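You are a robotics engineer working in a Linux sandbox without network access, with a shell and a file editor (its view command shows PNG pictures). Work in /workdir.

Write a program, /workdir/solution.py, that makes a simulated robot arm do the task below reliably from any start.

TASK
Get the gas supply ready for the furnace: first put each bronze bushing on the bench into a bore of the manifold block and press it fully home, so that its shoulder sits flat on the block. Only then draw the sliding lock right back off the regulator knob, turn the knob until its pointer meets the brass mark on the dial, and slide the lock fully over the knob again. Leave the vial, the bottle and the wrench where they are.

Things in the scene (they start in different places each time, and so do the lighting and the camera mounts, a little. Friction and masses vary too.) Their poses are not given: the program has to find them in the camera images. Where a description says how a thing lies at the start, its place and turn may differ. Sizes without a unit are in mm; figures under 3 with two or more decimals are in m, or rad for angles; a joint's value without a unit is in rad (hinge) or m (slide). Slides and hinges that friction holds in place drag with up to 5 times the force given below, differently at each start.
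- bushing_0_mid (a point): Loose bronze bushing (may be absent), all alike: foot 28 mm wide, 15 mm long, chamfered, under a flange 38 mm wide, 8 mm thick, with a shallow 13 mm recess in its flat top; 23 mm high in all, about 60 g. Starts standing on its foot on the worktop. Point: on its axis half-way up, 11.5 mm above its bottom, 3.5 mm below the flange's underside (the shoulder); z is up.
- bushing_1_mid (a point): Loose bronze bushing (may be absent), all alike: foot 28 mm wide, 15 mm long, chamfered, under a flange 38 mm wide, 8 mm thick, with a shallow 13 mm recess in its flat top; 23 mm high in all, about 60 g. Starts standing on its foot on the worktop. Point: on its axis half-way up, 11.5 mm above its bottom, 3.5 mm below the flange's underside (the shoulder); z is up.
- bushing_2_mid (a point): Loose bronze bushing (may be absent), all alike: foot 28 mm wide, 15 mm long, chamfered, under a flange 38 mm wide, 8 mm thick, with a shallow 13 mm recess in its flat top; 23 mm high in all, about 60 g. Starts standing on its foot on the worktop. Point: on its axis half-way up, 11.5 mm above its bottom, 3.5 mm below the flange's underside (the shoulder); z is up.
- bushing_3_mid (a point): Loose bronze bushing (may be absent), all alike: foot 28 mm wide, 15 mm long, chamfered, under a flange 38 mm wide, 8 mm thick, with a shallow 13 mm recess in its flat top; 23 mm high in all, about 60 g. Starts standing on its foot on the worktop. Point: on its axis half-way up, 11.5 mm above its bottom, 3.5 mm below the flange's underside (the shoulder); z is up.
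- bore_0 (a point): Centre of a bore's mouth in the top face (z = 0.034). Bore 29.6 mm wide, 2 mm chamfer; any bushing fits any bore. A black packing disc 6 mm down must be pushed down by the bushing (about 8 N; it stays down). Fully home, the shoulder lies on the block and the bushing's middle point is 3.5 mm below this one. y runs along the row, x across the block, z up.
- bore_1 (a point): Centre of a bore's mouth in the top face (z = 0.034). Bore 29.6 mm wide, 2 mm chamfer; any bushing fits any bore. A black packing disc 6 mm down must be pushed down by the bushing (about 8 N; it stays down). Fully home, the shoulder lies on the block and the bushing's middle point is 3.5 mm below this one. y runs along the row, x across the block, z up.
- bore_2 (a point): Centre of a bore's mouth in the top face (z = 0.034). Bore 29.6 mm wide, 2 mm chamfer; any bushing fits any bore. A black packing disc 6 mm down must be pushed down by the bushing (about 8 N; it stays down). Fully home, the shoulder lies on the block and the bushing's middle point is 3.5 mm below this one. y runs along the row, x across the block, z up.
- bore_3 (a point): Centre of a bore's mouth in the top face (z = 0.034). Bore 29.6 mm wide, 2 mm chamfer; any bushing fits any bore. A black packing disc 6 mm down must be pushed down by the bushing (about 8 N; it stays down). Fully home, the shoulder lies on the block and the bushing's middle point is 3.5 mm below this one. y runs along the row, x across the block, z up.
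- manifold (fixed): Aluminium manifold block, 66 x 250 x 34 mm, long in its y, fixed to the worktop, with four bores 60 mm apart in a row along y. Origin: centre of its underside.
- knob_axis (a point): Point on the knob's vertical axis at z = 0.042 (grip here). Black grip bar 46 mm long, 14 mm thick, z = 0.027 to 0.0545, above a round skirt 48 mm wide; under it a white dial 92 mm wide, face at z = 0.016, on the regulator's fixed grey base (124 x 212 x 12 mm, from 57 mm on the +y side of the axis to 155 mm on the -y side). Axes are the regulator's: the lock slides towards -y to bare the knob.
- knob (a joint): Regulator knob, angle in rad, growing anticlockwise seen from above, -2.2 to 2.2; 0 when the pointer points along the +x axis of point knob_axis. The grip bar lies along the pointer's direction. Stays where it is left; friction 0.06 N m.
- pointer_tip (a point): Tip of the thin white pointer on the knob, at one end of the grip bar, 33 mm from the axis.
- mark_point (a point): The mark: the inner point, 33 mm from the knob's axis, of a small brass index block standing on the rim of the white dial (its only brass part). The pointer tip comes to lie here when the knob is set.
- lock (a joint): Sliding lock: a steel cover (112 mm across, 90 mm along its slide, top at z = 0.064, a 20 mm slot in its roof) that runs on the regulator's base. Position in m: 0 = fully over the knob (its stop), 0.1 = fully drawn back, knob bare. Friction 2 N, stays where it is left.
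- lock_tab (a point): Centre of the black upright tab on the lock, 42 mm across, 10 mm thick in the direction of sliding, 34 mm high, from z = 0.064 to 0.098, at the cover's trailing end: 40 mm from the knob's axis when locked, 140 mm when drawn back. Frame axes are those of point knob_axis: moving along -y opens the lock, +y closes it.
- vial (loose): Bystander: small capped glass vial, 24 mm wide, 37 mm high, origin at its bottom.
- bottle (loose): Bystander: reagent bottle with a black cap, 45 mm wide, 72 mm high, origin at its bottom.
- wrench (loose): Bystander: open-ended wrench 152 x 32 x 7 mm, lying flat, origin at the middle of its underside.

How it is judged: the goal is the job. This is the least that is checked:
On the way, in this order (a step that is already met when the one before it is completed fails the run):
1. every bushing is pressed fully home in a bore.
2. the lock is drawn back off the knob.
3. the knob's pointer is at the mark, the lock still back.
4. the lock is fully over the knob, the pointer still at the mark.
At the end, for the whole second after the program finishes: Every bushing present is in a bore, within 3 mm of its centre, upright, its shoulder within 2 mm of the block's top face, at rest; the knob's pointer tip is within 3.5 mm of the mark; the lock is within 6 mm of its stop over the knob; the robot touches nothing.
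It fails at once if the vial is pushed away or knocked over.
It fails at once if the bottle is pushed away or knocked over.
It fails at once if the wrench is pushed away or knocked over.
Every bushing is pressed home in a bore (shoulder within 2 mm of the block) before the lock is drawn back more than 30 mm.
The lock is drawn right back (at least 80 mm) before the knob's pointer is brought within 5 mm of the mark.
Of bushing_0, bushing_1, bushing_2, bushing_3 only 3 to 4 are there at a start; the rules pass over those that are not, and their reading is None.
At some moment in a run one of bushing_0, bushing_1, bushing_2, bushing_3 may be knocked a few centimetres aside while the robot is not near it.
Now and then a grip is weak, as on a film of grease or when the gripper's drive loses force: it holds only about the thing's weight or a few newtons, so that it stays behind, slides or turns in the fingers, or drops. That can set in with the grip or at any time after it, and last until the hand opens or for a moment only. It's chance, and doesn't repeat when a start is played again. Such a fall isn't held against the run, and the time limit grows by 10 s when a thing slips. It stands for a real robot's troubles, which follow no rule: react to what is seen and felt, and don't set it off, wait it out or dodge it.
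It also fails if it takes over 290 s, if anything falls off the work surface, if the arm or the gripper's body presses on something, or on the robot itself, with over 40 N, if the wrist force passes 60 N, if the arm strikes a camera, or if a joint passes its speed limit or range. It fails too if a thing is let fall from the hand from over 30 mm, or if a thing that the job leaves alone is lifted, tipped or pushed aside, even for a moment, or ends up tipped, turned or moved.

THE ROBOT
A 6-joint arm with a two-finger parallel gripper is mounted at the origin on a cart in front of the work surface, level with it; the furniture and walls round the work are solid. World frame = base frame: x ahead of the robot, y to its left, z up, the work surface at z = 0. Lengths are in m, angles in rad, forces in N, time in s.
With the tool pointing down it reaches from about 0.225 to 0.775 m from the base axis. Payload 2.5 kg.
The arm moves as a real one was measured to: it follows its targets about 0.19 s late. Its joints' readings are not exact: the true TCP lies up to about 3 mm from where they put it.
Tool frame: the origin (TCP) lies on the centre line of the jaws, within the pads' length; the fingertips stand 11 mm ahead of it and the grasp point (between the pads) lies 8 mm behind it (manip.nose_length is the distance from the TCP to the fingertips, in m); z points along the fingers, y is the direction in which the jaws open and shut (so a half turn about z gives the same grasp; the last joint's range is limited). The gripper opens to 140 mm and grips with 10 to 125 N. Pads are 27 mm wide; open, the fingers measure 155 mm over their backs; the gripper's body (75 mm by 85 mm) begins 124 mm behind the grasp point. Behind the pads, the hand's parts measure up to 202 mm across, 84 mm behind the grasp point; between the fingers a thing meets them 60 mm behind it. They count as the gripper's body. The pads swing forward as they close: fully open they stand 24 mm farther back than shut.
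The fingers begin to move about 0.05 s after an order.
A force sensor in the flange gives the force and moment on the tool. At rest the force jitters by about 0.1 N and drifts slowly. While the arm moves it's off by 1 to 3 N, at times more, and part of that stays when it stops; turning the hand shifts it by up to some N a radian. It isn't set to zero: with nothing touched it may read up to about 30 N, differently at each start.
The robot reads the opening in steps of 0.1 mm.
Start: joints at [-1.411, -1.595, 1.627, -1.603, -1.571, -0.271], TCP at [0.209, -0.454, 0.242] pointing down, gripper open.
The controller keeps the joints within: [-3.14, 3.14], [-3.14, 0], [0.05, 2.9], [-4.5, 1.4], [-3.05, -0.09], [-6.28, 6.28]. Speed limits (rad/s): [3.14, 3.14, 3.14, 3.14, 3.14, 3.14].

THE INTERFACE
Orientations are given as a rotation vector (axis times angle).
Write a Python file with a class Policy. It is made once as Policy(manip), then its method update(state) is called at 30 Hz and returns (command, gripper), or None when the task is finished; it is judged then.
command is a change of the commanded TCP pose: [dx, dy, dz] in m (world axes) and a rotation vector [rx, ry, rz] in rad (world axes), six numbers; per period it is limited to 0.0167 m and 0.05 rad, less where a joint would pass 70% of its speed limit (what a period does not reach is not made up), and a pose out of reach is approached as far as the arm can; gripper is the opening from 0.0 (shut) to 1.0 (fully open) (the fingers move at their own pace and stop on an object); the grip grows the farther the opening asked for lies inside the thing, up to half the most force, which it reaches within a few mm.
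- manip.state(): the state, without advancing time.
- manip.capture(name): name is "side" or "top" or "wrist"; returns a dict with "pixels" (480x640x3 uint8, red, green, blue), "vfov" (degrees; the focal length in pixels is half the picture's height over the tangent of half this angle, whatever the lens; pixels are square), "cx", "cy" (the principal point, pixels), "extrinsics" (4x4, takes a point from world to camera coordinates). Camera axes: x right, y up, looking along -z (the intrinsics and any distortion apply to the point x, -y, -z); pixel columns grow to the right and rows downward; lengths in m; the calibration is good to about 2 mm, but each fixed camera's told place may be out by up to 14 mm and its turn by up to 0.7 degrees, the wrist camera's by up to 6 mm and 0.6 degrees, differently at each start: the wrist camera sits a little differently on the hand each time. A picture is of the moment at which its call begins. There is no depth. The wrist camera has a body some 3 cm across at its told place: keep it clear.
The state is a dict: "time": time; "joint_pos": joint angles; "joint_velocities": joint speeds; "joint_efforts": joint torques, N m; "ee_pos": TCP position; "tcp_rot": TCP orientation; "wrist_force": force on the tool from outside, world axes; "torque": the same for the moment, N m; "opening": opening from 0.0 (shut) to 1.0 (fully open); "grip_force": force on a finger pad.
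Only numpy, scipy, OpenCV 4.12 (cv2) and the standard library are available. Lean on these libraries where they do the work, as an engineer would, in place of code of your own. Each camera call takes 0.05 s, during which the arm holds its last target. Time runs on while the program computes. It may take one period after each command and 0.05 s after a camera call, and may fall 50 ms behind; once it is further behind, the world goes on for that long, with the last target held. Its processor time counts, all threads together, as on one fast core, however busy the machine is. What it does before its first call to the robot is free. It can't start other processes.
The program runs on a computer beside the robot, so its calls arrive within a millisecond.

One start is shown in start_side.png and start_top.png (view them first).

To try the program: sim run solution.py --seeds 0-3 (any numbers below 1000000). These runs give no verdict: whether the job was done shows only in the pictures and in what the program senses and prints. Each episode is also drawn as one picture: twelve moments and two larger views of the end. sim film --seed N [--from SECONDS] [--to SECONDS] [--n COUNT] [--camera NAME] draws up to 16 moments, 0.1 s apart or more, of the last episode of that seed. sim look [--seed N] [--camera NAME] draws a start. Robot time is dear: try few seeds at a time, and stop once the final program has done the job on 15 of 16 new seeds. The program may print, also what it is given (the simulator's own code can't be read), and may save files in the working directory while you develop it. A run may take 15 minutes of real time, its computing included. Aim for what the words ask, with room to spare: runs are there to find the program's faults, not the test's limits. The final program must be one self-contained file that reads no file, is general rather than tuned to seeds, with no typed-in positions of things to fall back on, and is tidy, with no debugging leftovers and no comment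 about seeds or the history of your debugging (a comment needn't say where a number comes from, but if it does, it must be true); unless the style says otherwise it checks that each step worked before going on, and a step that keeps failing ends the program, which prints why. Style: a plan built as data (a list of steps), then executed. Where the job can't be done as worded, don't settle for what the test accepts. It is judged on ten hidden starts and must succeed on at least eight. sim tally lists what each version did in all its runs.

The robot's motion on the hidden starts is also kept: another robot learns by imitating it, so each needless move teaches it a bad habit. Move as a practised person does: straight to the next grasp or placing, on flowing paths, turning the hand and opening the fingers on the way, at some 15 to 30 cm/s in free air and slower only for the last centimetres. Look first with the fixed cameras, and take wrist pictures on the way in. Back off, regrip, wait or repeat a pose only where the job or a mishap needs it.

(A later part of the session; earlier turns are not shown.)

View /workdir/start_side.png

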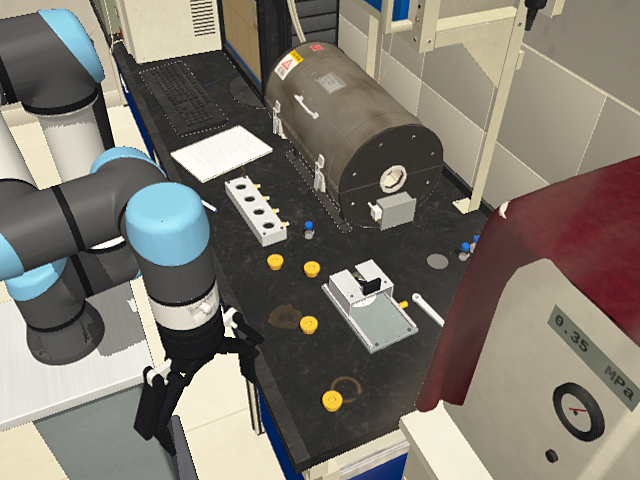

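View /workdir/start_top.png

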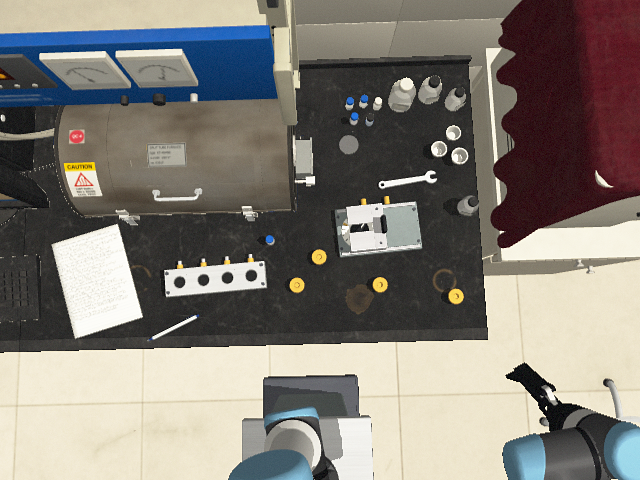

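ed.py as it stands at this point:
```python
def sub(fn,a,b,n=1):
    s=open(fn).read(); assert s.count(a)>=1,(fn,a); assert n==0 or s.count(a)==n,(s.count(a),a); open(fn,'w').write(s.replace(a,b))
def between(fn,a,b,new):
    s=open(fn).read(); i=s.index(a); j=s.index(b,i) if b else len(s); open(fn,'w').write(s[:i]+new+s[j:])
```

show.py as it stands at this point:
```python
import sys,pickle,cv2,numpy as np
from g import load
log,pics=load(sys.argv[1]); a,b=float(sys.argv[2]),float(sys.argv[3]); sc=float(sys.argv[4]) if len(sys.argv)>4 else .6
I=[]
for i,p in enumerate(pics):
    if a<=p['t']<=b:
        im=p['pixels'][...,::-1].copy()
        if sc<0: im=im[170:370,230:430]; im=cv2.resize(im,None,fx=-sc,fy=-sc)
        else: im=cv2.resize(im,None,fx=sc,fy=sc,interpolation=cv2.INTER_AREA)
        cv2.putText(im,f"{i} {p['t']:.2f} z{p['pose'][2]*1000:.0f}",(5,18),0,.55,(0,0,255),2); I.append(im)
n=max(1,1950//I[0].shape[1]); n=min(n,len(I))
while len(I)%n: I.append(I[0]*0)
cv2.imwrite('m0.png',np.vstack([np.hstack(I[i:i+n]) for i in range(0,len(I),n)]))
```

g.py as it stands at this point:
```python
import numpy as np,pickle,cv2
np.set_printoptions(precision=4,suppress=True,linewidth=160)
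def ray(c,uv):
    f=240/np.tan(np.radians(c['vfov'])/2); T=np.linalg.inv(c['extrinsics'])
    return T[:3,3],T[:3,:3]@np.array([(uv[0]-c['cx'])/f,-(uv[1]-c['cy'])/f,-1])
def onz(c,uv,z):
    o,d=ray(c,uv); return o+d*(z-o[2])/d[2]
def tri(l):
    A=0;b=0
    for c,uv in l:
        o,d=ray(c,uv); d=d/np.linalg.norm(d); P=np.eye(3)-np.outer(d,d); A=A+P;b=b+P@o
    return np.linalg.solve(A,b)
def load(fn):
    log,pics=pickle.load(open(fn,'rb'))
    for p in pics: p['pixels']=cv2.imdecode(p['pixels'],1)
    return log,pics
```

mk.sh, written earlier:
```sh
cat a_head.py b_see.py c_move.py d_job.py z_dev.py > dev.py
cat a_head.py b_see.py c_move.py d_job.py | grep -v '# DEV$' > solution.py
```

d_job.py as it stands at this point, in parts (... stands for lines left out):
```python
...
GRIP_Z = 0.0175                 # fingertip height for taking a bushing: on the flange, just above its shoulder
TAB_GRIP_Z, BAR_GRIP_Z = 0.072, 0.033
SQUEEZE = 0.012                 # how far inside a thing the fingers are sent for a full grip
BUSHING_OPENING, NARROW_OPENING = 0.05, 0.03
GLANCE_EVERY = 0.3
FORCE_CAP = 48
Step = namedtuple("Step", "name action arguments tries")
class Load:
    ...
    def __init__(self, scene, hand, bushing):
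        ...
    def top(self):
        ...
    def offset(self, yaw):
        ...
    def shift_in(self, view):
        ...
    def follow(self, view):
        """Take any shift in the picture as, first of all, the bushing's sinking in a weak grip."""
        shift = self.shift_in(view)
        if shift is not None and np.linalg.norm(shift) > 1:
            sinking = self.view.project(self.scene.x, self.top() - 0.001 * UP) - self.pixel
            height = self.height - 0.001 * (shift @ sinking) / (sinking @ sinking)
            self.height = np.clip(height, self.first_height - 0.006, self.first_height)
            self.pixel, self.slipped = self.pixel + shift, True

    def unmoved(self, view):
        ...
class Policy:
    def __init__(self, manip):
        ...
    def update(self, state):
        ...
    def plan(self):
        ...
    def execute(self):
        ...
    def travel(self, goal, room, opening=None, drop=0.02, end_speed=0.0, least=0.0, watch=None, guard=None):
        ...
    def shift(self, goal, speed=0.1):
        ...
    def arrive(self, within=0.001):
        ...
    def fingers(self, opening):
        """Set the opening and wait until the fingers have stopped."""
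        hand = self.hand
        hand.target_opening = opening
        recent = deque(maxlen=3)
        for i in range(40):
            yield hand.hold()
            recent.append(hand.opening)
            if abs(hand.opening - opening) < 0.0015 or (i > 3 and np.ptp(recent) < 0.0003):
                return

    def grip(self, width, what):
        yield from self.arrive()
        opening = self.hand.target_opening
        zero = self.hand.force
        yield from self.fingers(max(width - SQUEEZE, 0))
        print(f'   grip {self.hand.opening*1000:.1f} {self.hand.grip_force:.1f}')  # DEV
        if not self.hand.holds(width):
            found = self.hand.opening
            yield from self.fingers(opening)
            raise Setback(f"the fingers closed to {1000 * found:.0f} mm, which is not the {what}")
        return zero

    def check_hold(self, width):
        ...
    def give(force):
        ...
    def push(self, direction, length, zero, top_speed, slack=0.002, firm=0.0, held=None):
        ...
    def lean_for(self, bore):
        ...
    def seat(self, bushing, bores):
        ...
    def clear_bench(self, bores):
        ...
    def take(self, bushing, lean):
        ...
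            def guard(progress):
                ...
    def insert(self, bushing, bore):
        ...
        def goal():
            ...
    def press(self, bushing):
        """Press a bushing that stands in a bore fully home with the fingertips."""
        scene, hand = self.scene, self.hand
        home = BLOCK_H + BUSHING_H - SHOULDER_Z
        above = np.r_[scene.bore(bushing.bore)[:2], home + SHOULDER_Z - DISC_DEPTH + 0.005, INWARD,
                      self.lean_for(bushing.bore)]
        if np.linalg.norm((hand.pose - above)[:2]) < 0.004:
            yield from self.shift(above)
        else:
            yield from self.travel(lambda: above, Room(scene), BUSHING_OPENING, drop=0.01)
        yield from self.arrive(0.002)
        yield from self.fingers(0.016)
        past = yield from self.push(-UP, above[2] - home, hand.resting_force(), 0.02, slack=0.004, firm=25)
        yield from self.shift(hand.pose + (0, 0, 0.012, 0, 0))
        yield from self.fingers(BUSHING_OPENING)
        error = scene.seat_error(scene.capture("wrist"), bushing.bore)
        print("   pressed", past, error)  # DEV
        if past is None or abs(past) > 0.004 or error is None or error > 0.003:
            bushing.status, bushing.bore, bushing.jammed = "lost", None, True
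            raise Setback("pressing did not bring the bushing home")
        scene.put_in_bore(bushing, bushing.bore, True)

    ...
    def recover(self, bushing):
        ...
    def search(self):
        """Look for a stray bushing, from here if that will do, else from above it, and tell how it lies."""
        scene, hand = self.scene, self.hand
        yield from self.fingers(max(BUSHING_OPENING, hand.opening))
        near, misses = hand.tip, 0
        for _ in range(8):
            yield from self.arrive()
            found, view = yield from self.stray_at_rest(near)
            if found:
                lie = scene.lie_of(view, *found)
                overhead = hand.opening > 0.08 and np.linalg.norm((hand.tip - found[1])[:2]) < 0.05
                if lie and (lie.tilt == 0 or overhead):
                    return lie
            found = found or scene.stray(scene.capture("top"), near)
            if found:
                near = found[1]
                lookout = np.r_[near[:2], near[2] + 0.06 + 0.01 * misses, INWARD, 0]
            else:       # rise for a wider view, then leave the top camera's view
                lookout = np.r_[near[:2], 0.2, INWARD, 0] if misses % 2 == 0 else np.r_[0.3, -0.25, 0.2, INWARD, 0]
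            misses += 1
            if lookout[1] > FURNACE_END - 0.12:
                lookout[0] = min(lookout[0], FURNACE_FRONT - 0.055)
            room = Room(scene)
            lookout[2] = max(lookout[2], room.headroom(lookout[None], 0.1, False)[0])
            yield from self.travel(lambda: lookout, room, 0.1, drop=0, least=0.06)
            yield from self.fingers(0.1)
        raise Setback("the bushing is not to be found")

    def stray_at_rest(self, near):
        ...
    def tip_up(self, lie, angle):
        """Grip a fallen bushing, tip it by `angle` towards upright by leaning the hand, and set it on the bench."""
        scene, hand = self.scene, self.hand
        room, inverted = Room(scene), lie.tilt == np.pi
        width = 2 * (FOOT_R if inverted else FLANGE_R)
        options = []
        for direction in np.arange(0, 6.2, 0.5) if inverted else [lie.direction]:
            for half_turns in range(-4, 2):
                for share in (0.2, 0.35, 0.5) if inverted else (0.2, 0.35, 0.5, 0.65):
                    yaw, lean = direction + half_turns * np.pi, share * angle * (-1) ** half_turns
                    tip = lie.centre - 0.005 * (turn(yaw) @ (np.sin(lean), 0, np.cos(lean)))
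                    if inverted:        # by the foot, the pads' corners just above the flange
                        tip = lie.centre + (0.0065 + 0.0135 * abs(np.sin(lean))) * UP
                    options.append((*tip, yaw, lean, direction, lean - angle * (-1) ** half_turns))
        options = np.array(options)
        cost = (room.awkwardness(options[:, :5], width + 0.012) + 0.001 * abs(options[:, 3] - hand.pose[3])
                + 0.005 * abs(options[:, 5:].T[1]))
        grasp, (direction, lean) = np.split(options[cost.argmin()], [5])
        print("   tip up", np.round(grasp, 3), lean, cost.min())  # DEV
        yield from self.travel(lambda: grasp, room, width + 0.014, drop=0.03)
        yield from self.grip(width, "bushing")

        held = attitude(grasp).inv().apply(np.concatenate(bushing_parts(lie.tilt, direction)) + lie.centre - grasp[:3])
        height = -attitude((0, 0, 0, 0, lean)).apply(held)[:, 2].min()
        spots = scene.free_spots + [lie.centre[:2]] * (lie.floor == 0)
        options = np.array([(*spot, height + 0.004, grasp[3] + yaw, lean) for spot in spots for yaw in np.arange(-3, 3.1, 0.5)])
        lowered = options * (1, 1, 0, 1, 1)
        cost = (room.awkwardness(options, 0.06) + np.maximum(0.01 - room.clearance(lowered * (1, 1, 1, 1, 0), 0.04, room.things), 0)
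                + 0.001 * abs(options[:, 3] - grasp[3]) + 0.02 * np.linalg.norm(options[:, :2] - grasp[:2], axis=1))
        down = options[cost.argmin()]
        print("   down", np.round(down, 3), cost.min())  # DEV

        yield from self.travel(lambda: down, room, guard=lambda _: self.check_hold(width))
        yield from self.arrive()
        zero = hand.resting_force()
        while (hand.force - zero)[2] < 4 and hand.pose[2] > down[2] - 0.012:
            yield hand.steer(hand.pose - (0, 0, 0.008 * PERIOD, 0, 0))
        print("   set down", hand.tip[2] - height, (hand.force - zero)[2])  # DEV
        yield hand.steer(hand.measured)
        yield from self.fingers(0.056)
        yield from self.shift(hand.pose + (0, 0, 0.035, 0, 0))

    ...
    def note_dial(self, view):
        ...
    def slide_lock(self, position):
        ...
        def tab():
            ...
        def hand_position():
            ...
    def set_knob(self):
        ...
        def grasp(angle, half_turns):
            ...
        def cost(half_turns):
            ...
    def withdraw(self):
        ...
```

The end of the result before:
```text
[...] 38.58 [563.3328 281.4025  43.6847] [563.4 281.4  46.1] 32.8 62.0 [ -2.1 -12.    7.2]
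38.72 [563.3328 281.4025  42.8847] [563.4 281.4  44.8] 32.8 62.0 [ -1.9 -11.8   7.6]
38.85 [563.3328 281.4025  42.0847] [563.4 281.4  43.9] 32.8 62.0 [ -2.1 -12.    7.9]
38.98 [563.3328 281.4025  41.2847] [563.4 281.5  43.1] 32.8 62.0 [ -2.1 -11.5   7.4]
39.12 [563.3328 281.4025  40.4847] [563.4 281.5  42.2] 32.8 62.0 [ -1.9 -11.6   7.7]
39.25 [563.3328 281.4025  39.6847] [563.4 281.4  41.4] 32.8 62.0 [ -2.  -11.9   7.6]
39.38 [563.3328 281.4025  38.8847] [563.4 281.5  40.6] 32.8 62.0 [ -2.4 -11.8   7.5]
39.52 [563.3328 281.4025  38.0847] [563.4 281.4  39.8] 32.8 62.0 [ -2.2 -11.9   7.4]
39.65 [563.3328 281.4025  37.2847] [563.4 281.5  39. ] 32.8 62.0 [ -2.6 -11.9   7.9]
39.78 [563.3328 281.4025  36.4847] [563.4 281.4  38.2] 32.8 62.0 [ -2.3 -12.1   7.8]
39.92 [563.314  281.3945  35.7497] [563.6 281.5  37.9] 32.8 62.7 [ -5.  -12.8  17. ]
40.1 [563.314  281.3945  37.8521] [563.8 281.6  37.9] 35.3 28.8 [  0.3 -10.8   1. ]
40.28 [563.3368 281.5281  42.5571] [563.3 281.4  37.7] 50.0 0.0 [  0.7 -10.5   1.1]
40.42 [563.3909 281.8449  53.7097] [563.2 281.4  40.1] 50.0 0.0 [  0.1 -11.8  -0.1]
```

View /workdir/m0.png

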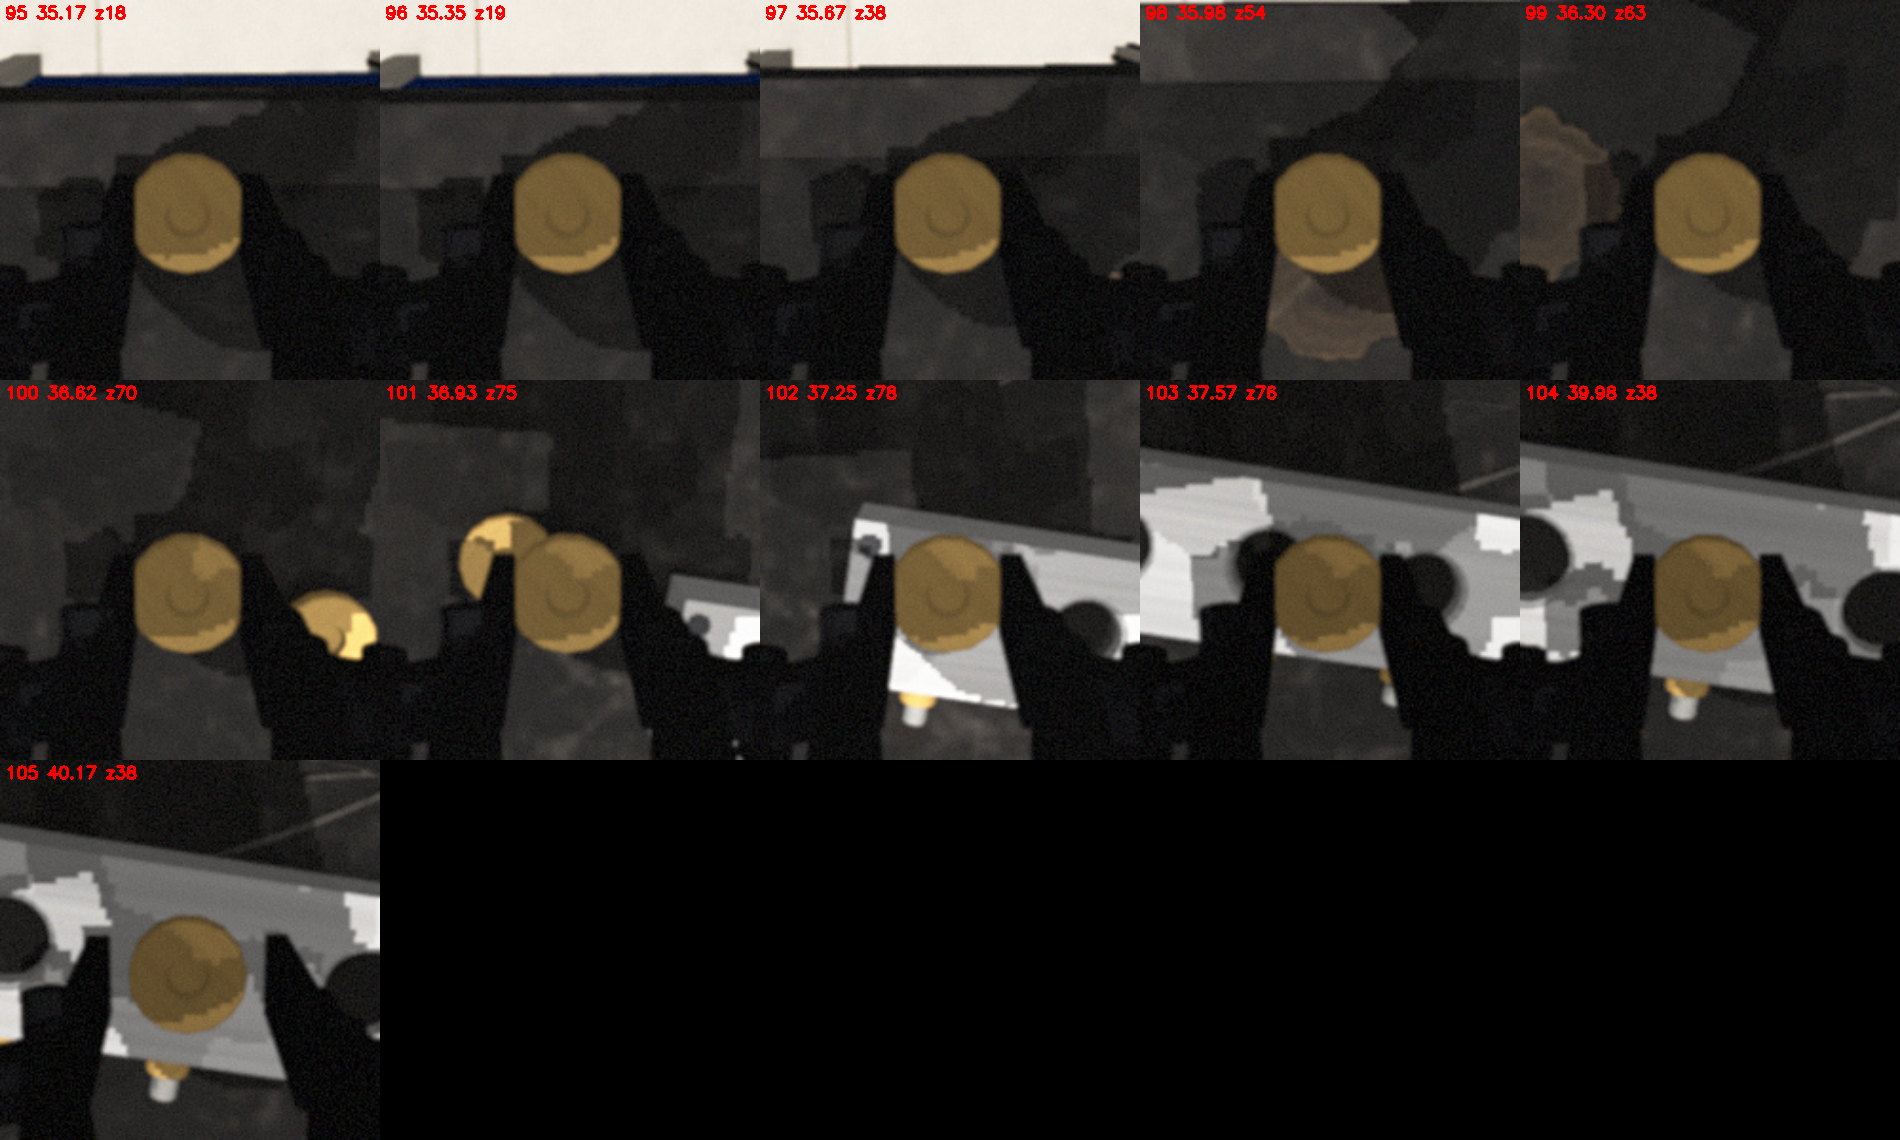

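```bash
cd /workdir; python3 - <<'E'
from ed import *
sub('d_job.py',"np.linalg.norm(shift) > 1:","np.linalg.norm(shift) > 1.8:")
sub('d_job.py',"""        yield from self.fingers(max(width - SQUEEZE, 0))
""","""        for inside in (-0.001, -0.001, 0.001, 0.003, 0.005):     # meet the thing gently
            self.hand.target_opening = width - inside
            yield self.hand.hold()
        yield from self.fingers(max(width - SQUEEZE, 0))
""")
sub('d_job.py',"(i > 3 and np.ptp","(i > 2 and np.ptp")
sub('d_job.py',"yield from self.arrive()\n        opening = ","yield from self.arrive(0.002)\n        opening = ")
sub('d_job.py',"        spots = scene.free_spots + [lie.centre[:2]] * (lie.floor == 0)\n","        spots = scene.free_spots + [lie.centre[:2]] * (lie.floor == 0)\n        spots = [(max(x, 0.42), y) for x, y in spots]       # with room to roll before the bench's edge\n")
E
sh mk.sh; cat > r.sh <<'E'
sim run ${2:-dev.py} --seeds $1 | sed 's/np.float64//g' | tee -a all.log | grep -v "in hand\| dial \|drawn\|   grip"
E
for s in 8 30 46 35; do sh r.sh $s > o$s.txt & done; wait; cat o8.txt o30.txt o46.txt o35.txt
```

```text
seed 8: ran (40.33 s, 0.23 s of it while the program computed)
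  peaks (forces smoothed over 0.04 s; joint_speed as a share of its limit): {'wrist_N': 23.48, 'joint_speed': 0.47}
  printed:
       take at [ 0.364 -0.251  0.018 -3.142  0.   ] gap 0.051
       push: left 0.81 drag 9.2 against 19.5 side [-10.7  -7.1   0. ] open 32.8
       firm True seat error 0.0013398381235644485
      8.4 s  done: seat bushing 1
       take at [ 0.602 -0.377  0.018 -3.272  0.   ] gap 0.014
       push: left -0.45 drag 7.6 against 17.7 side [-6.5 -5.5  0. ] open 33.0
       firm True seat error 0.0007613064222013423
     17.4 s  done: seat bushing 2
       take at [ 0.47   0.019  0.018 -3.142  0.   ] gap 0.052
       take at [ 0.469  0.017  0.018 -3.142  0.   ] gap 0.052
       push: left 0.58 drag 7.1 against 18.7 side [-7.2 -2.   0. ] open 32.8
       firm True seat error 0.0001378960634040351
     23.1 s  done: seat bushing 3
     23.1 s  done: make sure that no bushing is left
       push: left -0.64 drag 9.4 against 19.5 side [-1.8  0.6  8.3] open 7.6
       lock 0.0006410044183105257 0.10010218721693138 True
     28.7 s  done: draw the lock back
       knob force [-7.3  0.8  1.9] 0.01133
     33.5 s  done: turn the knob to the mark
       push: left -0.68 drag 9.0 against 19.4 side [-2.   0.7  0.9] open 7.6
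       lock 0.0006762824517340046 -9.835962413000591e-05 True
     38.1 s  done: slide the lock over the knob
     38.8 s  done: withdraw
    d/run_567929.pkl [-0.0035 -0.0021  0.0019 -0.0007 -0.0026 -0.0038]
1 run
seed 30: ran (46.89 s, 0.11 s of it while the program computed)
  peaks (forces smoothed over 0.04 s; joint_speed as a share of its limit): {'wrist_N': 25.31, 'joint_speed': 0.45}
  printed:
       take at [ 0.441 -0.375  0.018 -3.142  0.   ] gap 0.040
       push: left 0.20 drag 8.0 against 18.9 side [-5.4 -1.3  0. ] open 32.9
       firm True seat error 0.0003050941043132639
      8.8 s  done: seat bushing 1
       take at [ 0.406 -0.279  0.018 -3.142  0.   ] gap 0.116
     11.6 s  could not seat bushing 2: the bushing is not where it was
       lie [(0.962), (0.971), (0.975), (0.971), (0.967), (0.99), (0.916)] Lie(centre=array([ 0.40679575, -0.28038452,  0.019     ]), floor=0.0, tilt=0, direction=0)
       take at [ 0.407 -0.28   0.018 -3.142  0.   ] gap 0.115
       push: left 0.56 drag 8.3 against 19.1 side [-7.9  1.6  0. ] open 32.8
       firm True seat error 0.0009947716454280207
     17.6 s  done: seat bushing 2
       take at [ 0.555 -0.13   0.018 -3.142  0.   ] gap 0.036
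       push: left 0.15 drag 8.4 against 19.8 side [-7.1  1.7  0. ] open 32.9
       firm True seat error 0.0009553030680146526
     24.2 s  done: seat bushing 3
       take at [ 0.439  0.009  0.018 -3.142  0.   ] gap 0.101
     25.5 s  could not seat bushing 4: the bushing is not where it was
       lie [(0.97), (0.976), (0.975), (0.971), (0.97), (0.992), (0.914)] Lie(centre=array([0.43945426, 0.00792242, 0.019     ]), floor=0.0, tilt=0, direction=0)
       take at [ 0.439  0.008  0.018 -3.142  0.   ] gap 0.101
       push: left 0.58 drag 7.2 against 19.2 side [-8.8  0.8  0. ] open 32.8
       firm True seat error 0.0008360445787230812
     30.2 s  done: seat bushing 4
     30.2 s  done: make sure that no bushing is left
       push: left -0.28 drag 7.3 against 17.7 side [-2.6  0.5  5.9] open 7.7
       lock 0.00028236942621800987 0.10019205433781915 True
     35.4 s  done: draw the lock back
       knob force [-5.7  3.6  3.4] 0.01133
     39.9 s  done: turn the knob to the mark
       push: left -0.35 drag 7.3 against 17.3 side [-1.7  0.3  3.3] open 7.6
       lock 0.00035011301904700094 0.00020080157380002571 True
     44.6 s  done: slide the lock over the knob
     45.3 s  done: withdraw
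    d/run_581214.pkl [-0.0002  0.     -0.0023 -0.0005  0.0058  0.0037]
1 run
seed 46: ran (41.8 s, 0.13 s of it while the program computed)
  peaks (forces smoothed over 0.04 s; joint_speed as a share of its limit): {'wrist_N': 22.64, 'joint_speed': 0.45}
  printed:
       take at [ 0.453 -0.267  0.018 -3.142  0.   ] gap 0.022
       push: left 0.46 drag 7.4 against 17.5 side [-5.6 -1.9  0. ] open 32.8
       firm True seat error 8.387252793580338e-05
      8.1 s  done: seat bushing 1
       take at [ 0.454 -0.188  0.018 -3.142  0.   ] gap 0.022
       push: left 0.40 drag 7.4 against 18.1 side [-6.1 -1.3  0. ] open 32.8
       firm True seat error 0.00016893967845101805
     15.1 s  done: seat bushing 2
       take at [ 0.442 -0.112  0.018 -3.142  0.   ] gap 0.057
       push: left 0.52 drag 7.3 against 20.1 side [-7.7 -1.   0. ] open 32.8
       firm True seat error 0.00014981407702786354
     21.1 s  done: seat bushing 3
       take at [ 4.600e-01 -2.000e-03  1.800e-02 -3.142e+00  1.500e-02] gap 0.048
       push: left 0.55 drag 6.7 against 17.7 side [-6.9  0.   0. ] open 32.8
       firm True seat error 6.745937522725283e-05
     26.0 s  done: seat bushing 4
     26.0 s  done: make sure that no bushing is left
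       push: left -1.09 drag 7.6 against 17.6 side [-2.  -0.   8.4] open 7.6
       lock 0.0010896683182665123 0.10056140869719327 True
     30.6 s  done: draw the lock back
       knob force [-1.7 -1.1  3.3] 0.01133
     35.0 s  done: turn the knob to the mark
       push: left -0.55 drag 6.9 against 17.0 side [-0.3 -0.  -0.3] open 7.6
       lock 0.0005527993065326114 0.00015945426071038504 True
     39.6 s  done: slide the lock over the knob
     40.3 s  done: withdraw
    d/run_591310.pkl [-0.0012  0.0009  0.0022  0.0096  0.0033  0.0078]
1 run
seed 35: ran (43.66 s, 0.17 s of it while the program computed)
  peaks (forces smoothed over 0.04 s; joint_speed as a share of its limit): {'wrist_N': 20.46, 'joint_speed': 0.45}
  printed:
       take at [ 0.371 -0.188  0.018 -3.142  0.   ] gap 0.069
       push: left 0.71 drag 7.2 against 17.7 side [-7.2 -2.6  0. ] open 32.8
       firm True seat error 0.00016912990578875204
      7.9 s  done: seat bushing 1
       take at [ 0.578 -0.349  0.018 -3.142  0.   ] gap 0.044
       push: left -0.44 drag 7.3 against 17.7 side [-5.8 -2.   0. ] open 33.0
       firm True seat error 0.00046270062918237403
     16.2 s  done: seat bushing 2
       take at [ 0.476 -0.13   0.018 -3.142  0.   ] gap 0.071
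       push: left 0.40 drag 7.3 against 17.7 side [-5.7 -1.4  0. ] open 32.8
       firm True seat error 9.8527423691943e-05
     22.4 s  done: seat bushing 3
       take at [ 0.457  0.026  0.018 -3.142  0.004] gap 0.025
       push: left 0.59 drag 7.0 against 17.7 side [-6.6 -0.2  0. ] open 32.8
       firm True seat error 8.111672357565529e-05
     27.4 s  done: seat bushing 4
     27.4 s  done: make sure that no bushing is left
       push: left -0.46 drag 1.9 against 12.2 side [-3.  -2.5  9.2] open 7.7
       lock 0.0004583437264512602 0.10032559610760255 True
     32.1 s  done: draw the lock back
       knob force [ 0.8 -3.1  3. ] 0.01133
     35.8 s  could not turn the knob to the mark: the pointer is not at the mark
       knob force [ 0.3 -0.6  3. ] 0.01133
     37.1 s  done: turn the knob to the mark
       push: left -0.55 drag 2.5 against 12.6 side [ 2.8  2.4 -4.7] open 7.6
       lock 0.0005527030560872337 0.00019044366307706788 True
     41.4 s  done: slide the lock over the knob
     42.1 s  done: withdraw
    d/run_572317.pkl [ 0.0007 -0.0044 -0.0038  0.0014  0.0046  0.0086]
1 run
```

```bash
cd /workdir; grep -A22 "draw the lock back" all.log | grep "dial\|knob" | tail -48; python3 show.py d/run_581214.pkl 8.7 13 .6; cp m0.png m1.png; python3 show.py d/run_567929.pkl 0 8.5 .5
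```

View /workdir/m1.png

View /workdir/m0.png

```text
       32.08 dial -0.716673921502132 0.11458991274235508 [ 0.6442 -0.0856  0.6942  0.1003]
       32.27 dial -0.7270399625462587 0.11718883503021393 [ 0.6441 -0.0856  0.6942  0.1004]
       32.59 dial -0.7342986054446583 0.11165819055072435 [ 0.6441 -0.0856  0.6943  0.1004]
       32.91 dial -0.7360136034191505 0.09937208254374452 [ 0.6441 -0.0856  0.6944  0.1004]
       33.23 dial -0.7277384778084013 0.08297723410875779 [ 0.644  -0.0856  0.6944  0.1004]
       33.54 dial -0.7077877610366881 0.07064447404899177 [ 0.644  -0.0856  0.6945  0.1004]
       knob force [ 0.8 -3.1  3. ] 0.01133
       35.79 dial 0.055404033889133064 0.06798700882104125 [ 0.6441 -0.0855  0.6944  0.1004]
     35.8 s  could not turn the knob to the mark: the pointer is not at the mark
       35.79 dial 0.05972115316202986 0.07077632279963986 [ 0.6442 -0.0855  0.6944  0.1003]
       knob force [ 0.3 -0.6  3. ] 0.01133
       37.12 dial 0.054616201429913414 0.07262355908337526 [ 0.6442 -0.0855  0.6943  0.1003]
     37.1 s  done: turn the knob to the mark
     41.4 s  done: slide the lock over the knob
       30.58 dial -0.8922991592344269 0.47123889803846897 [ 0.5841 -0.0667  0.005   0.1006]
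       30.82 dial -0.8855713502240885 0.4719456310623471 [ 0.5841 -0.0667  0.0052  0.1004]
       31.13 dial -0.879252608652731 0.4778349777640929 [ 0.5841 -0.0667  0.0053  0.1004]
       31.45 dial -0.8635298897629147 0.508372716662925 [ 0.584  -0.0667  0.0054  0.1004]
       31.77 dial -0.8512768313410324 0.5019534780876138 [ 0.5839 -0.0668  0.0055  0.1003]
       32.08 dial -0.8339791318953997 0.48925224106601783 [ 0.5837 -0.0668  0.0056  0.1004]
       32.40 dial -0.8420193014508035 0.481158585536793 [ 0.5838 -0.0668  0.0056  0.1004]
       knob force [-1.7 -1.1  3.3] 0.01133
       34.95 dial 0.464580253989062 0.49515008921412207 [ 0.5839 -0.0669  0.0055  0.1003]
     35.0 s  done: turn the knob to the mark
     39.6 s  done: slide the lock over the knob
       28.73 dial -1.2444677491352472 0.23091605364863144 [ 0.5376 -0.2107 -0.3451  0.1001]
       28.97 dial -1.2409046557449126 0.2299415217066847 [ 0.5376 -0.2106 -0.345   0.1001]
       29.28 dial -1.2378885061510885 0.22851152983177547 [ 0.5376 -0.2106 -0.3451  0.1001]
       29.60 dial -1.2382929709902635 0.21792740450563786 [ 0.5378 -0.2107 -0.3452  0.1001]
       29.92 dial -1.2609217129590682 0.20805586373916185 [ 0.5378 -0.2107 -0.3453  0.1001]
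       30.23 dial -1.2783174553203174 0.20388377137917724 [ 0.5377 -0.2105 -0.3455  0.1001]
       30.55 dial -1.284368502039762 0.20105721288475475 [ 0.5377 -0.2105 -0.3454  0.1   ]
       knob force [-7.3  0.8  1.9] 0.01133
       33.53 dial 0.19851275413289393 0.2060249791902744 [ 0.5377 -0.2105 -0.3454  0.1   ]
     33.5 s  done: turn the knob to the mark
     38.1 s  done: slide the lock over the knob
       35.40 dial -0.7864774867459507 0.69314890574634 [ 0.6896 -0.0856 -0.1965  0.1003]
       35.60 dial -0.7875996662391289 0.6890462968476125 [ 0.6895 -0.0855 -0.1961  0.1004]
       35.92 dial -0.7746769623628018 0.694990893093077 [ 0.6895 -0.0854 -0.1963  0.1005]
       36.23 dial -0.7513034910547862 0.682334084427247 [ 0.6899 -0.0853 -0.1973  0.1004]
       36.55 dial -0.8062780066210617 0.6713943451275677 [ 0.6901 -0.0851 -0.1972  0.1005]
       36.87 dial -0.8454859843924112 0.6573869777667691 [ 0.6894 -0.0849 -0.1959  0.1003]
       knob force [-5.7  3.6  3.4] 0.01133
       39.88 dial 0.712178049059939 0.681206396917422 [ 0.6892 -0.0847 -0.1959  0.1004]
     39.9 s  done: turn the knob to the mark
     44.6 s  done: slide the lock over the knob
```

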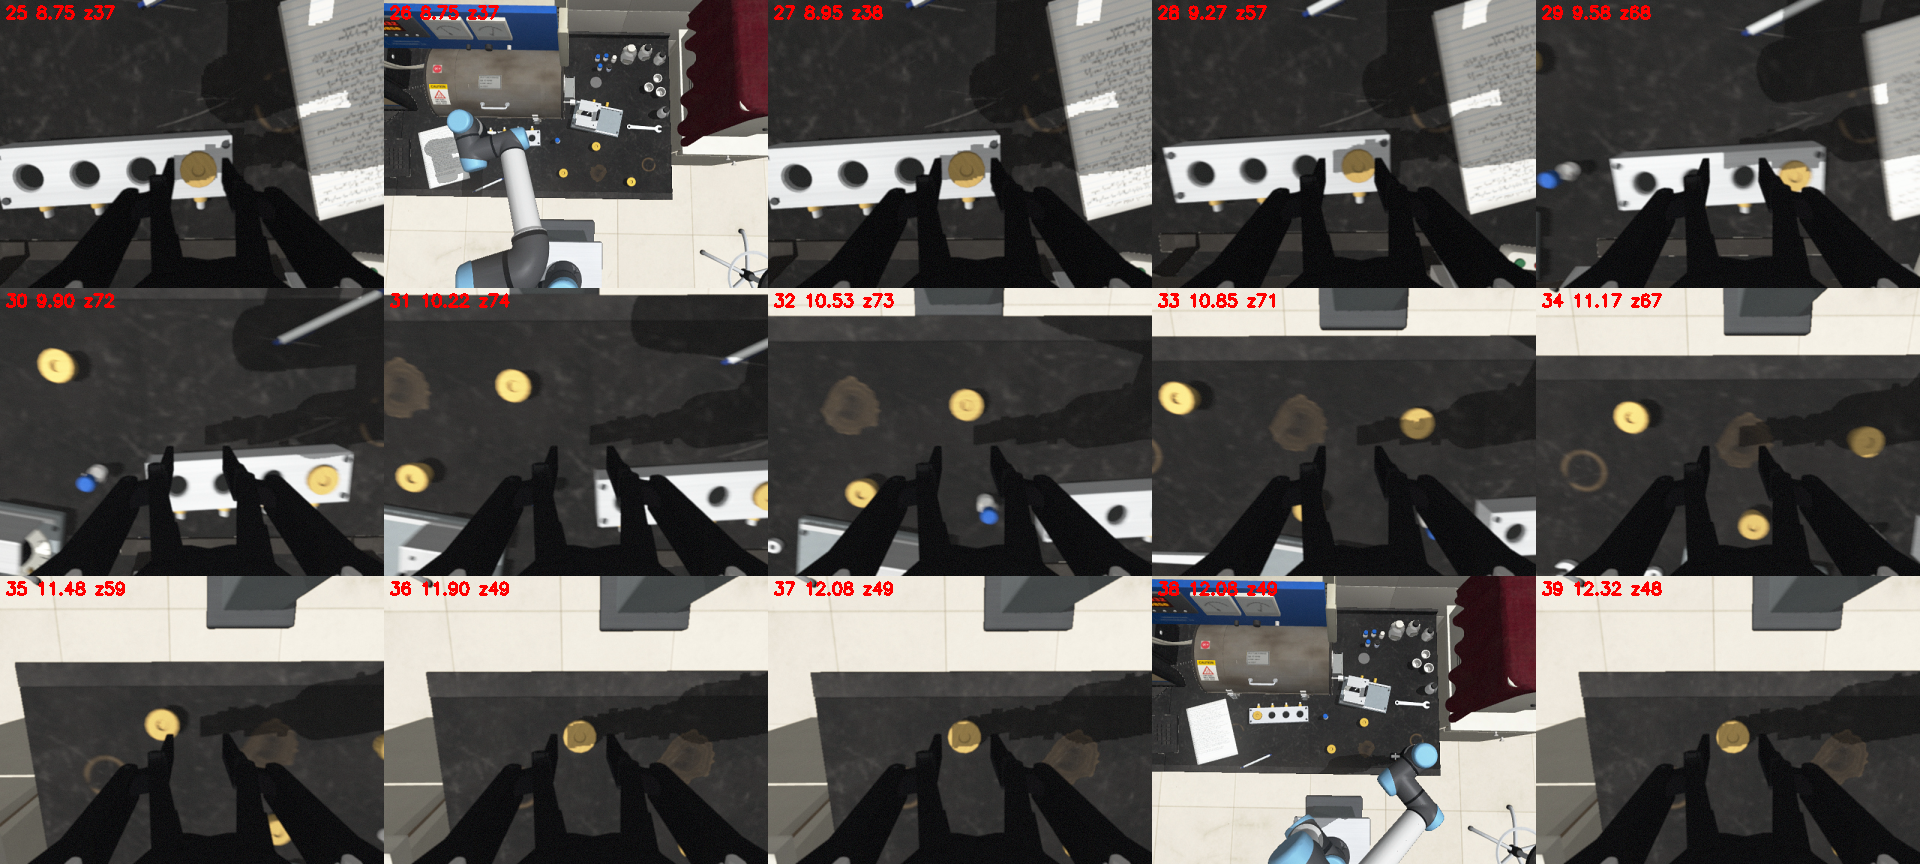

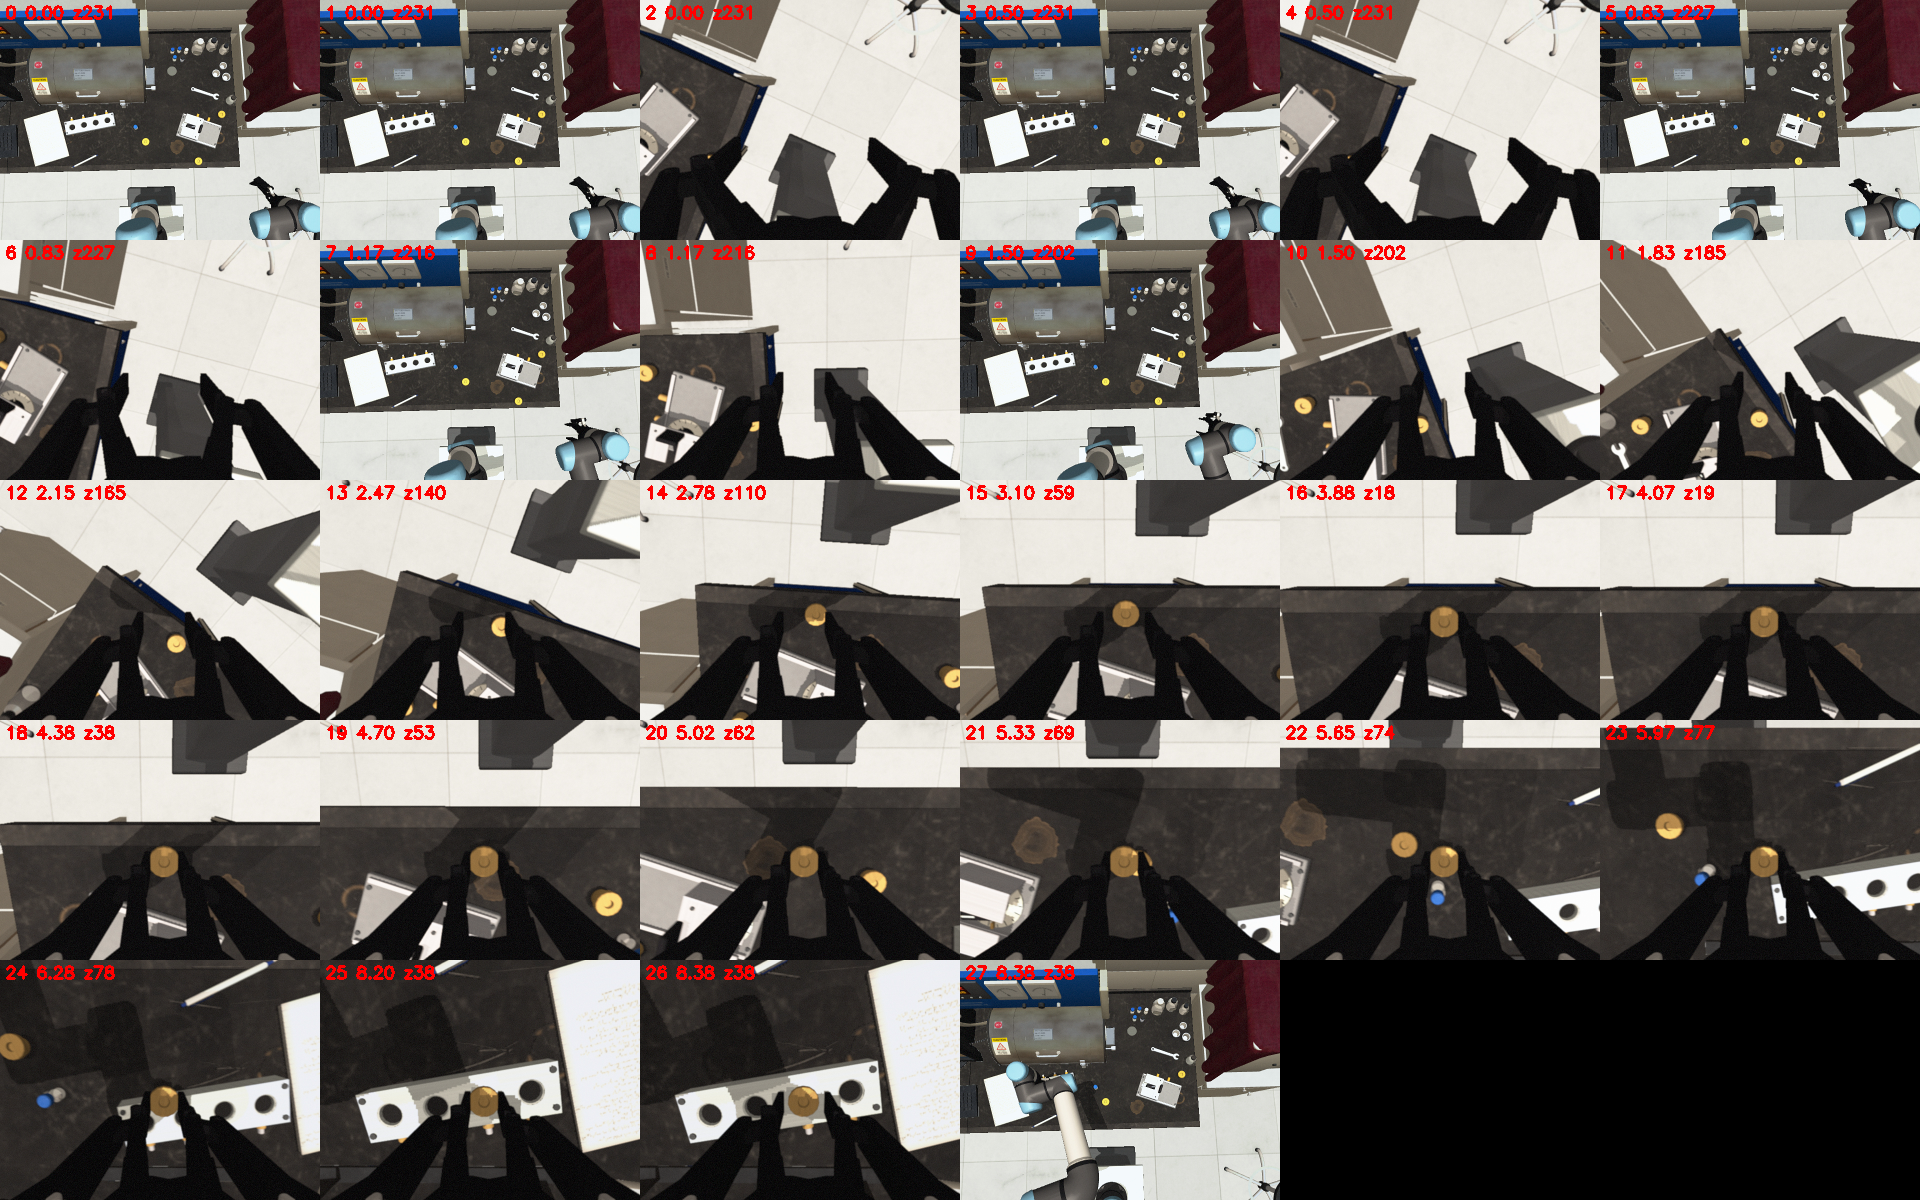

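```bash
cd /workdir; cat > t3.py <<'E'
from g import load
import sys
exec(open('solution.py').read())
np.set_printoptions(precision=2,suppress=True,linewidth=160)
log,pics=load(sys.argv[1])
T=np.array([l[0]['time'] for l in log]); M=np.array([l[2] for l in log]); V=np.gradient(M,T,axis=0)
s=Scene(None); x=pics[-1]['x'].copy(); x[19:]=pics[24]['x'][19:]; s.x=x
for i,p in enumerate(pics):
    if p['name']!='wrist' or p['t']>float(sys.argv[2]): continue
    v=View(p,slice(0,6)); vel=V[np.argmin(abs(T-p['t']))]
    for n,c,r,b in [('bore%d'%k,s.bore(k,z=.032),BORE_R,False) for k in range(4)]+[('b%d'%k,np.r_[x[19+2*k:21+2*k],.023],.019,True) for k in range(4)]:
        u=v.project(x,c)
        if not v.shows(u) or (b and not v.brass_at(u)): continue
        sh,no,q,g=v.match(v.project(x,c+ring(r)),b,6)
        if q>.5: print(i,round(p['t'],2),n,u.round(0),'pixvel',(v.project(x,c-vel[:3]*.001)-u)*1000,'w',round(vel[3],1),'shift',sh,round(q,2),round(g,2))
E
python3 t3.py d/run_581214.pkl 13; python3 t3.py d/run_567929.pkl 10 | grep bore
```

```text
2 0.0 b0 [109. 201.] pixvel [-0.06 -0.07] w 0.0 shift [1.03 1.33] 0.87 0.14
2 0.0 b2 [114. 288.] pixvel [-0.06 -0.02] w 0.0 shift [1.64 0.45] 0.88 0.11
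4 0.37 b0 [110. 202.] pixvel [10.41  1.42] w -0.1 shift [0.91 1.05] 0.88 0.16
4 0.37 b2 [114. 289.] pixvel [9.94 2.11] w -0.1 shift [1.39 0.1 ] 0.9 0.16
5 0.68 b0 [125. 236.] pixvel [75.75  0.71] w -0.9 shift [ 0.54 -0.94] 0.77 0.72
5 0.68 b2 [143. 320.] pixvel [73.45  7.3 ] w -0.9 shift [-0.61 -2.31] 0.63 0.32
6 1.0 b0 [165. 287.] pixvel [ 76.61 -15.58] w -1.1 shift [ 0.2  -1.32] 0.73 0.7
8 1.63 b2 [347. 372.] pixvel [ 64.49 -51.31] w -1.1 shift [-1.91 -0.69] 0.71 0.74
9 1.95 b0 [307. 320.] pixvel [ 26.31 -84.07] w -1.1 shift [-0.41  0.2 ] 0.98 0.33
10 2.27 b0 [332. 295.] pixvel [-12.46 -90.43] w -1.1 shift [-0.02  0.85] 0.97 0.17
10 2.27 b2 [443. 281.] pixvel [ 29.36 -96.23] w -1.1 shift [-1.59  2.05] 0.69 0.48
11 2.58 b0 [334. 271.] pixvel [-28.66 -60.34] w -0.2 shift [0.51 0.99] 0.94 0.01
11 2.58 b1 [606. 397.] pixvel [122.16  13.34] w -0.2 shift [-2.73  0.2 ] 0.83 0.01
11 2.58 b2 [457. 230.] pixvel [ 44.81 -86.7 ] w -0.2 shift [-1.13  1.42] 0.8 0.19
12 2.9 b0 [329. 270.] pixvel [-5.9  39.14] w -0.0 shift [0.34 0.72] 0.83 0.2
12 2.9 b2 [476. 216.] pixvel [70.66 12.27] w -0.0 shift [-1.38  1.66] 0.88 -0.06
13 3.58 b0 [330. 280.] pixvel [0.95 0.29] w -0.0 shift [0.44 2.43] 0.57 0.27
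13 3.58 b2 [494. 220.] pixvel [0.82 0.36] w -0.0 shift [-0.64  2.48] 0.87 -0.11
14 3.77 b0 [329. 280.] pixvel [-11.86  -1.43] w -0.0 shift [1.01 2.19] 0.57 0.38
14 3.77 b2 [493. 221.] pixvel [-27.91   4.22] w -0.0 shift [-0.28  2.5 ] 0.87 -0.08
15 4.08 b2 [456. 212.] pixvel [-270.02  -57.7 ] w 0.0 shift [0.68 2.54] 0.52 0.4
22 6.3 bore3 [476. 293.] pixvel [-378.15  -65.15] w 0.0 shift [ 3.55 -0.3 ] 0.52 -0.49
22 6.3 b3 [ 37. 105.] pixvel [-433.45  -80.66] w 0.0 shift [4.83 1.4 ] 0.53 0.35
23 6.62 bore0 [133. 292.] pixvel [-310.31  -32.94] w 0.0 shift [1.84 0.06] 0.78 -0.12
23 6.62 bore1 [213. 287.] pixvel [-301.44  -33.53] w 0.0 shift [2.64 0.02] 0.67 -0.33
24 8.57 bore0 [ 49. 295.] pixvel [-0.22 -3.59] w -0.0 shift [0.26 0.23] 0.92 -0.23
24 8.57 bore1 [142. 289.] pixvel [-0.21 -3.59] w -0.0 shift [0.78 0.08] 0.87 -0.15
24 8.57 bore2 [235. 284.] pixvel [-0.2 -3.6] w -0.0 shift [1.38 0.13] 0.79 -0.08
25 8.75 bore0 [ 49. 295.] pixvel [2.69 4.09] w -0.0 shift [0.1  0.33] 0.92 -0.19
25 8.75 bore1 [142. 290.] pixvel [3.58 4.04] w -0.0 shift [0.74 0.17] 0.86 -0.13
25 8.75 bore2 [235. 284.] pixvel [4.48 4.  ] w -0.0 shift [1.29 0.14] 0.63 -0.05
27 8.95 bore0 [ 50. 295.] pixvel [20.63 -6.72] w 0.0 shift [0.01 0.45] 0.9 -0.22
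27 8.95 bore1 [142. 290.] pixvel [13.93 -6.33] w 0.0 shift [0.67 0.28] 0.87 -0.14
27 8.95 bore2 [235. 284.] pixvel [ 7.18 -5.94] w 0.0 shift [1.24 0.25] 0.62 -0.03
28 9.27 bore0 [ 85. 289.] pixvel [237.49  15.09] w -0.0 shift [-4.2   0.05] 0.73 0.69
28 9.27 bore1 [171. 284.] pixvel [216.34  16.37] w -0.0 shift [-2.9  -0.22] 0.67 0.47
34 11.17 b3 [557. 258.] pixvel [386.67 108.19] w -0.0 shift [-1.82 -0.09] 0.51 0.28
36 11.9 b2 [327. 267.] pixvel [13.16  5.43] w 0.0 shift [-1.24  1.3 ] 0.89 0.22
37 12.08 b2 [328. 267.] pixvel [2.22 0.29] w 0.0 shift [-1.15  1.28] 0.85 0.25
39 12.32 b2 [329. 267.] pixvel [13.33  6.34] w 0.0 shift [-1.32  1.1 ] 0.85 0.28
21 5.33 bore0 [601. 430.] pixvel [-358.6  -129.42] w 0.0 shift [1.32 0.48] 0.75 -1.1
22 5.65 bore1 [575. 383.] pixvel [-360.67 -121.2 ] w 0.0 shift [1.38 0.64] 0.97 -0.93
23 5.97 bore2 [551. 336.] pixvel [-360.02 -124.22] w 0.0 shift [1.56 0.62] 0.97 -0.84
23 5.97 bore3 [631. 324.] pixvel [-359.92 -125.76] w 0.0 shift [2.01 0.6 ] 0.61 -0.74
24 6.28 bore2 [446. 301.] pixvel [-363.34 -122.04] w 0.0 shift [1.69 0.31] 0.78 -0.59
24 6.28 bore3 [527. 288.] pixvel [-359.55 -124.2 ] w 0.0 shift [1.72 0.55] 0.95 -0.75
25 8.2 bore0 [142. 309.] pixvel [-0.8   1.17] w 0.0 shift [-0.8  0.5] 0.98 -0.41
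25 8.2 bore1 [233. 294.] pixvel [-0.37  1.12] w 0.0 shift [-0.58  0.4 ] 0.72 -0.34
25 8.2 bore3 [421. 263.] pixvel [0.52 0.99] w 0.0 shift [0.17 0.42] 0.94 -0.41
26 8.38 bore0 [141. 309.] pixvel [-7.79 -3.3 ] w 0.0 shift [-1.04  0.49] 0.98 -0.4
26 8.38 bore1 [233. 294.] pixvel [-7.76 -3.35] w 0.0 shift [-0.66  0.41] 0.68 -0.26
26 8.38 bore3 [421. 263.] pixvel [-7.71 -3.45] w 0.0 shift [0.04 0.28] 0.92 -0.36
28 8.62 bore0 [142. 308.] pixvel [ 25.95 -19.79] w -0.0 shift [-1.16  0.6 ] 0.98 -0.38
28 8.62 bore1 [233. 293.] pixvel [ 12.59 -17.75] w -0.0 shift [-0.73  0.55] 0.66 -0.23
28 8.62 bore3 [421. 263.] pixvel [-15.82 -13.41] w -0.0 shift [0.13 0.43] 0.92 -0.36
29 8.93 bore0 [178. 296.] pixvel [253.22 -42.93] w -0.0 shift [-1.98  0.36] 0.97 -0.54
29 8.93 bore3 [436. 253.] pixvel [207.29 -35.25] w -0.0 shift [-0.8   0.14] 0.95 -0.44
30 9.25 bore3 [531. 240.] pixvel [390.29 -38.15] w -0.1 shift [-1.14  0.2 ] 0.95 -0.7
31 9.57 bore0 [396. 273.] pixvel [397.46 -40.07] w -0.1 shift [-2.31  0.37] 0.57 -0.32
31 9.57 bore1 [477. 257.] pixvel [398.63 -39.9 ] w -0.1 shift [-1.55  0.26] 0.88 -0.55
32 9.88 bore0 [510. 259.] pixvel [396.19 -44.71] w -0.1 shift [-1.63  0.37] 0.96 -0.72
32 9.88 bore1 [591. 242.] pixvel [399.73 -45.03] w -0.1 shift [-1.29  0.29] 0.95 -0.78
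```

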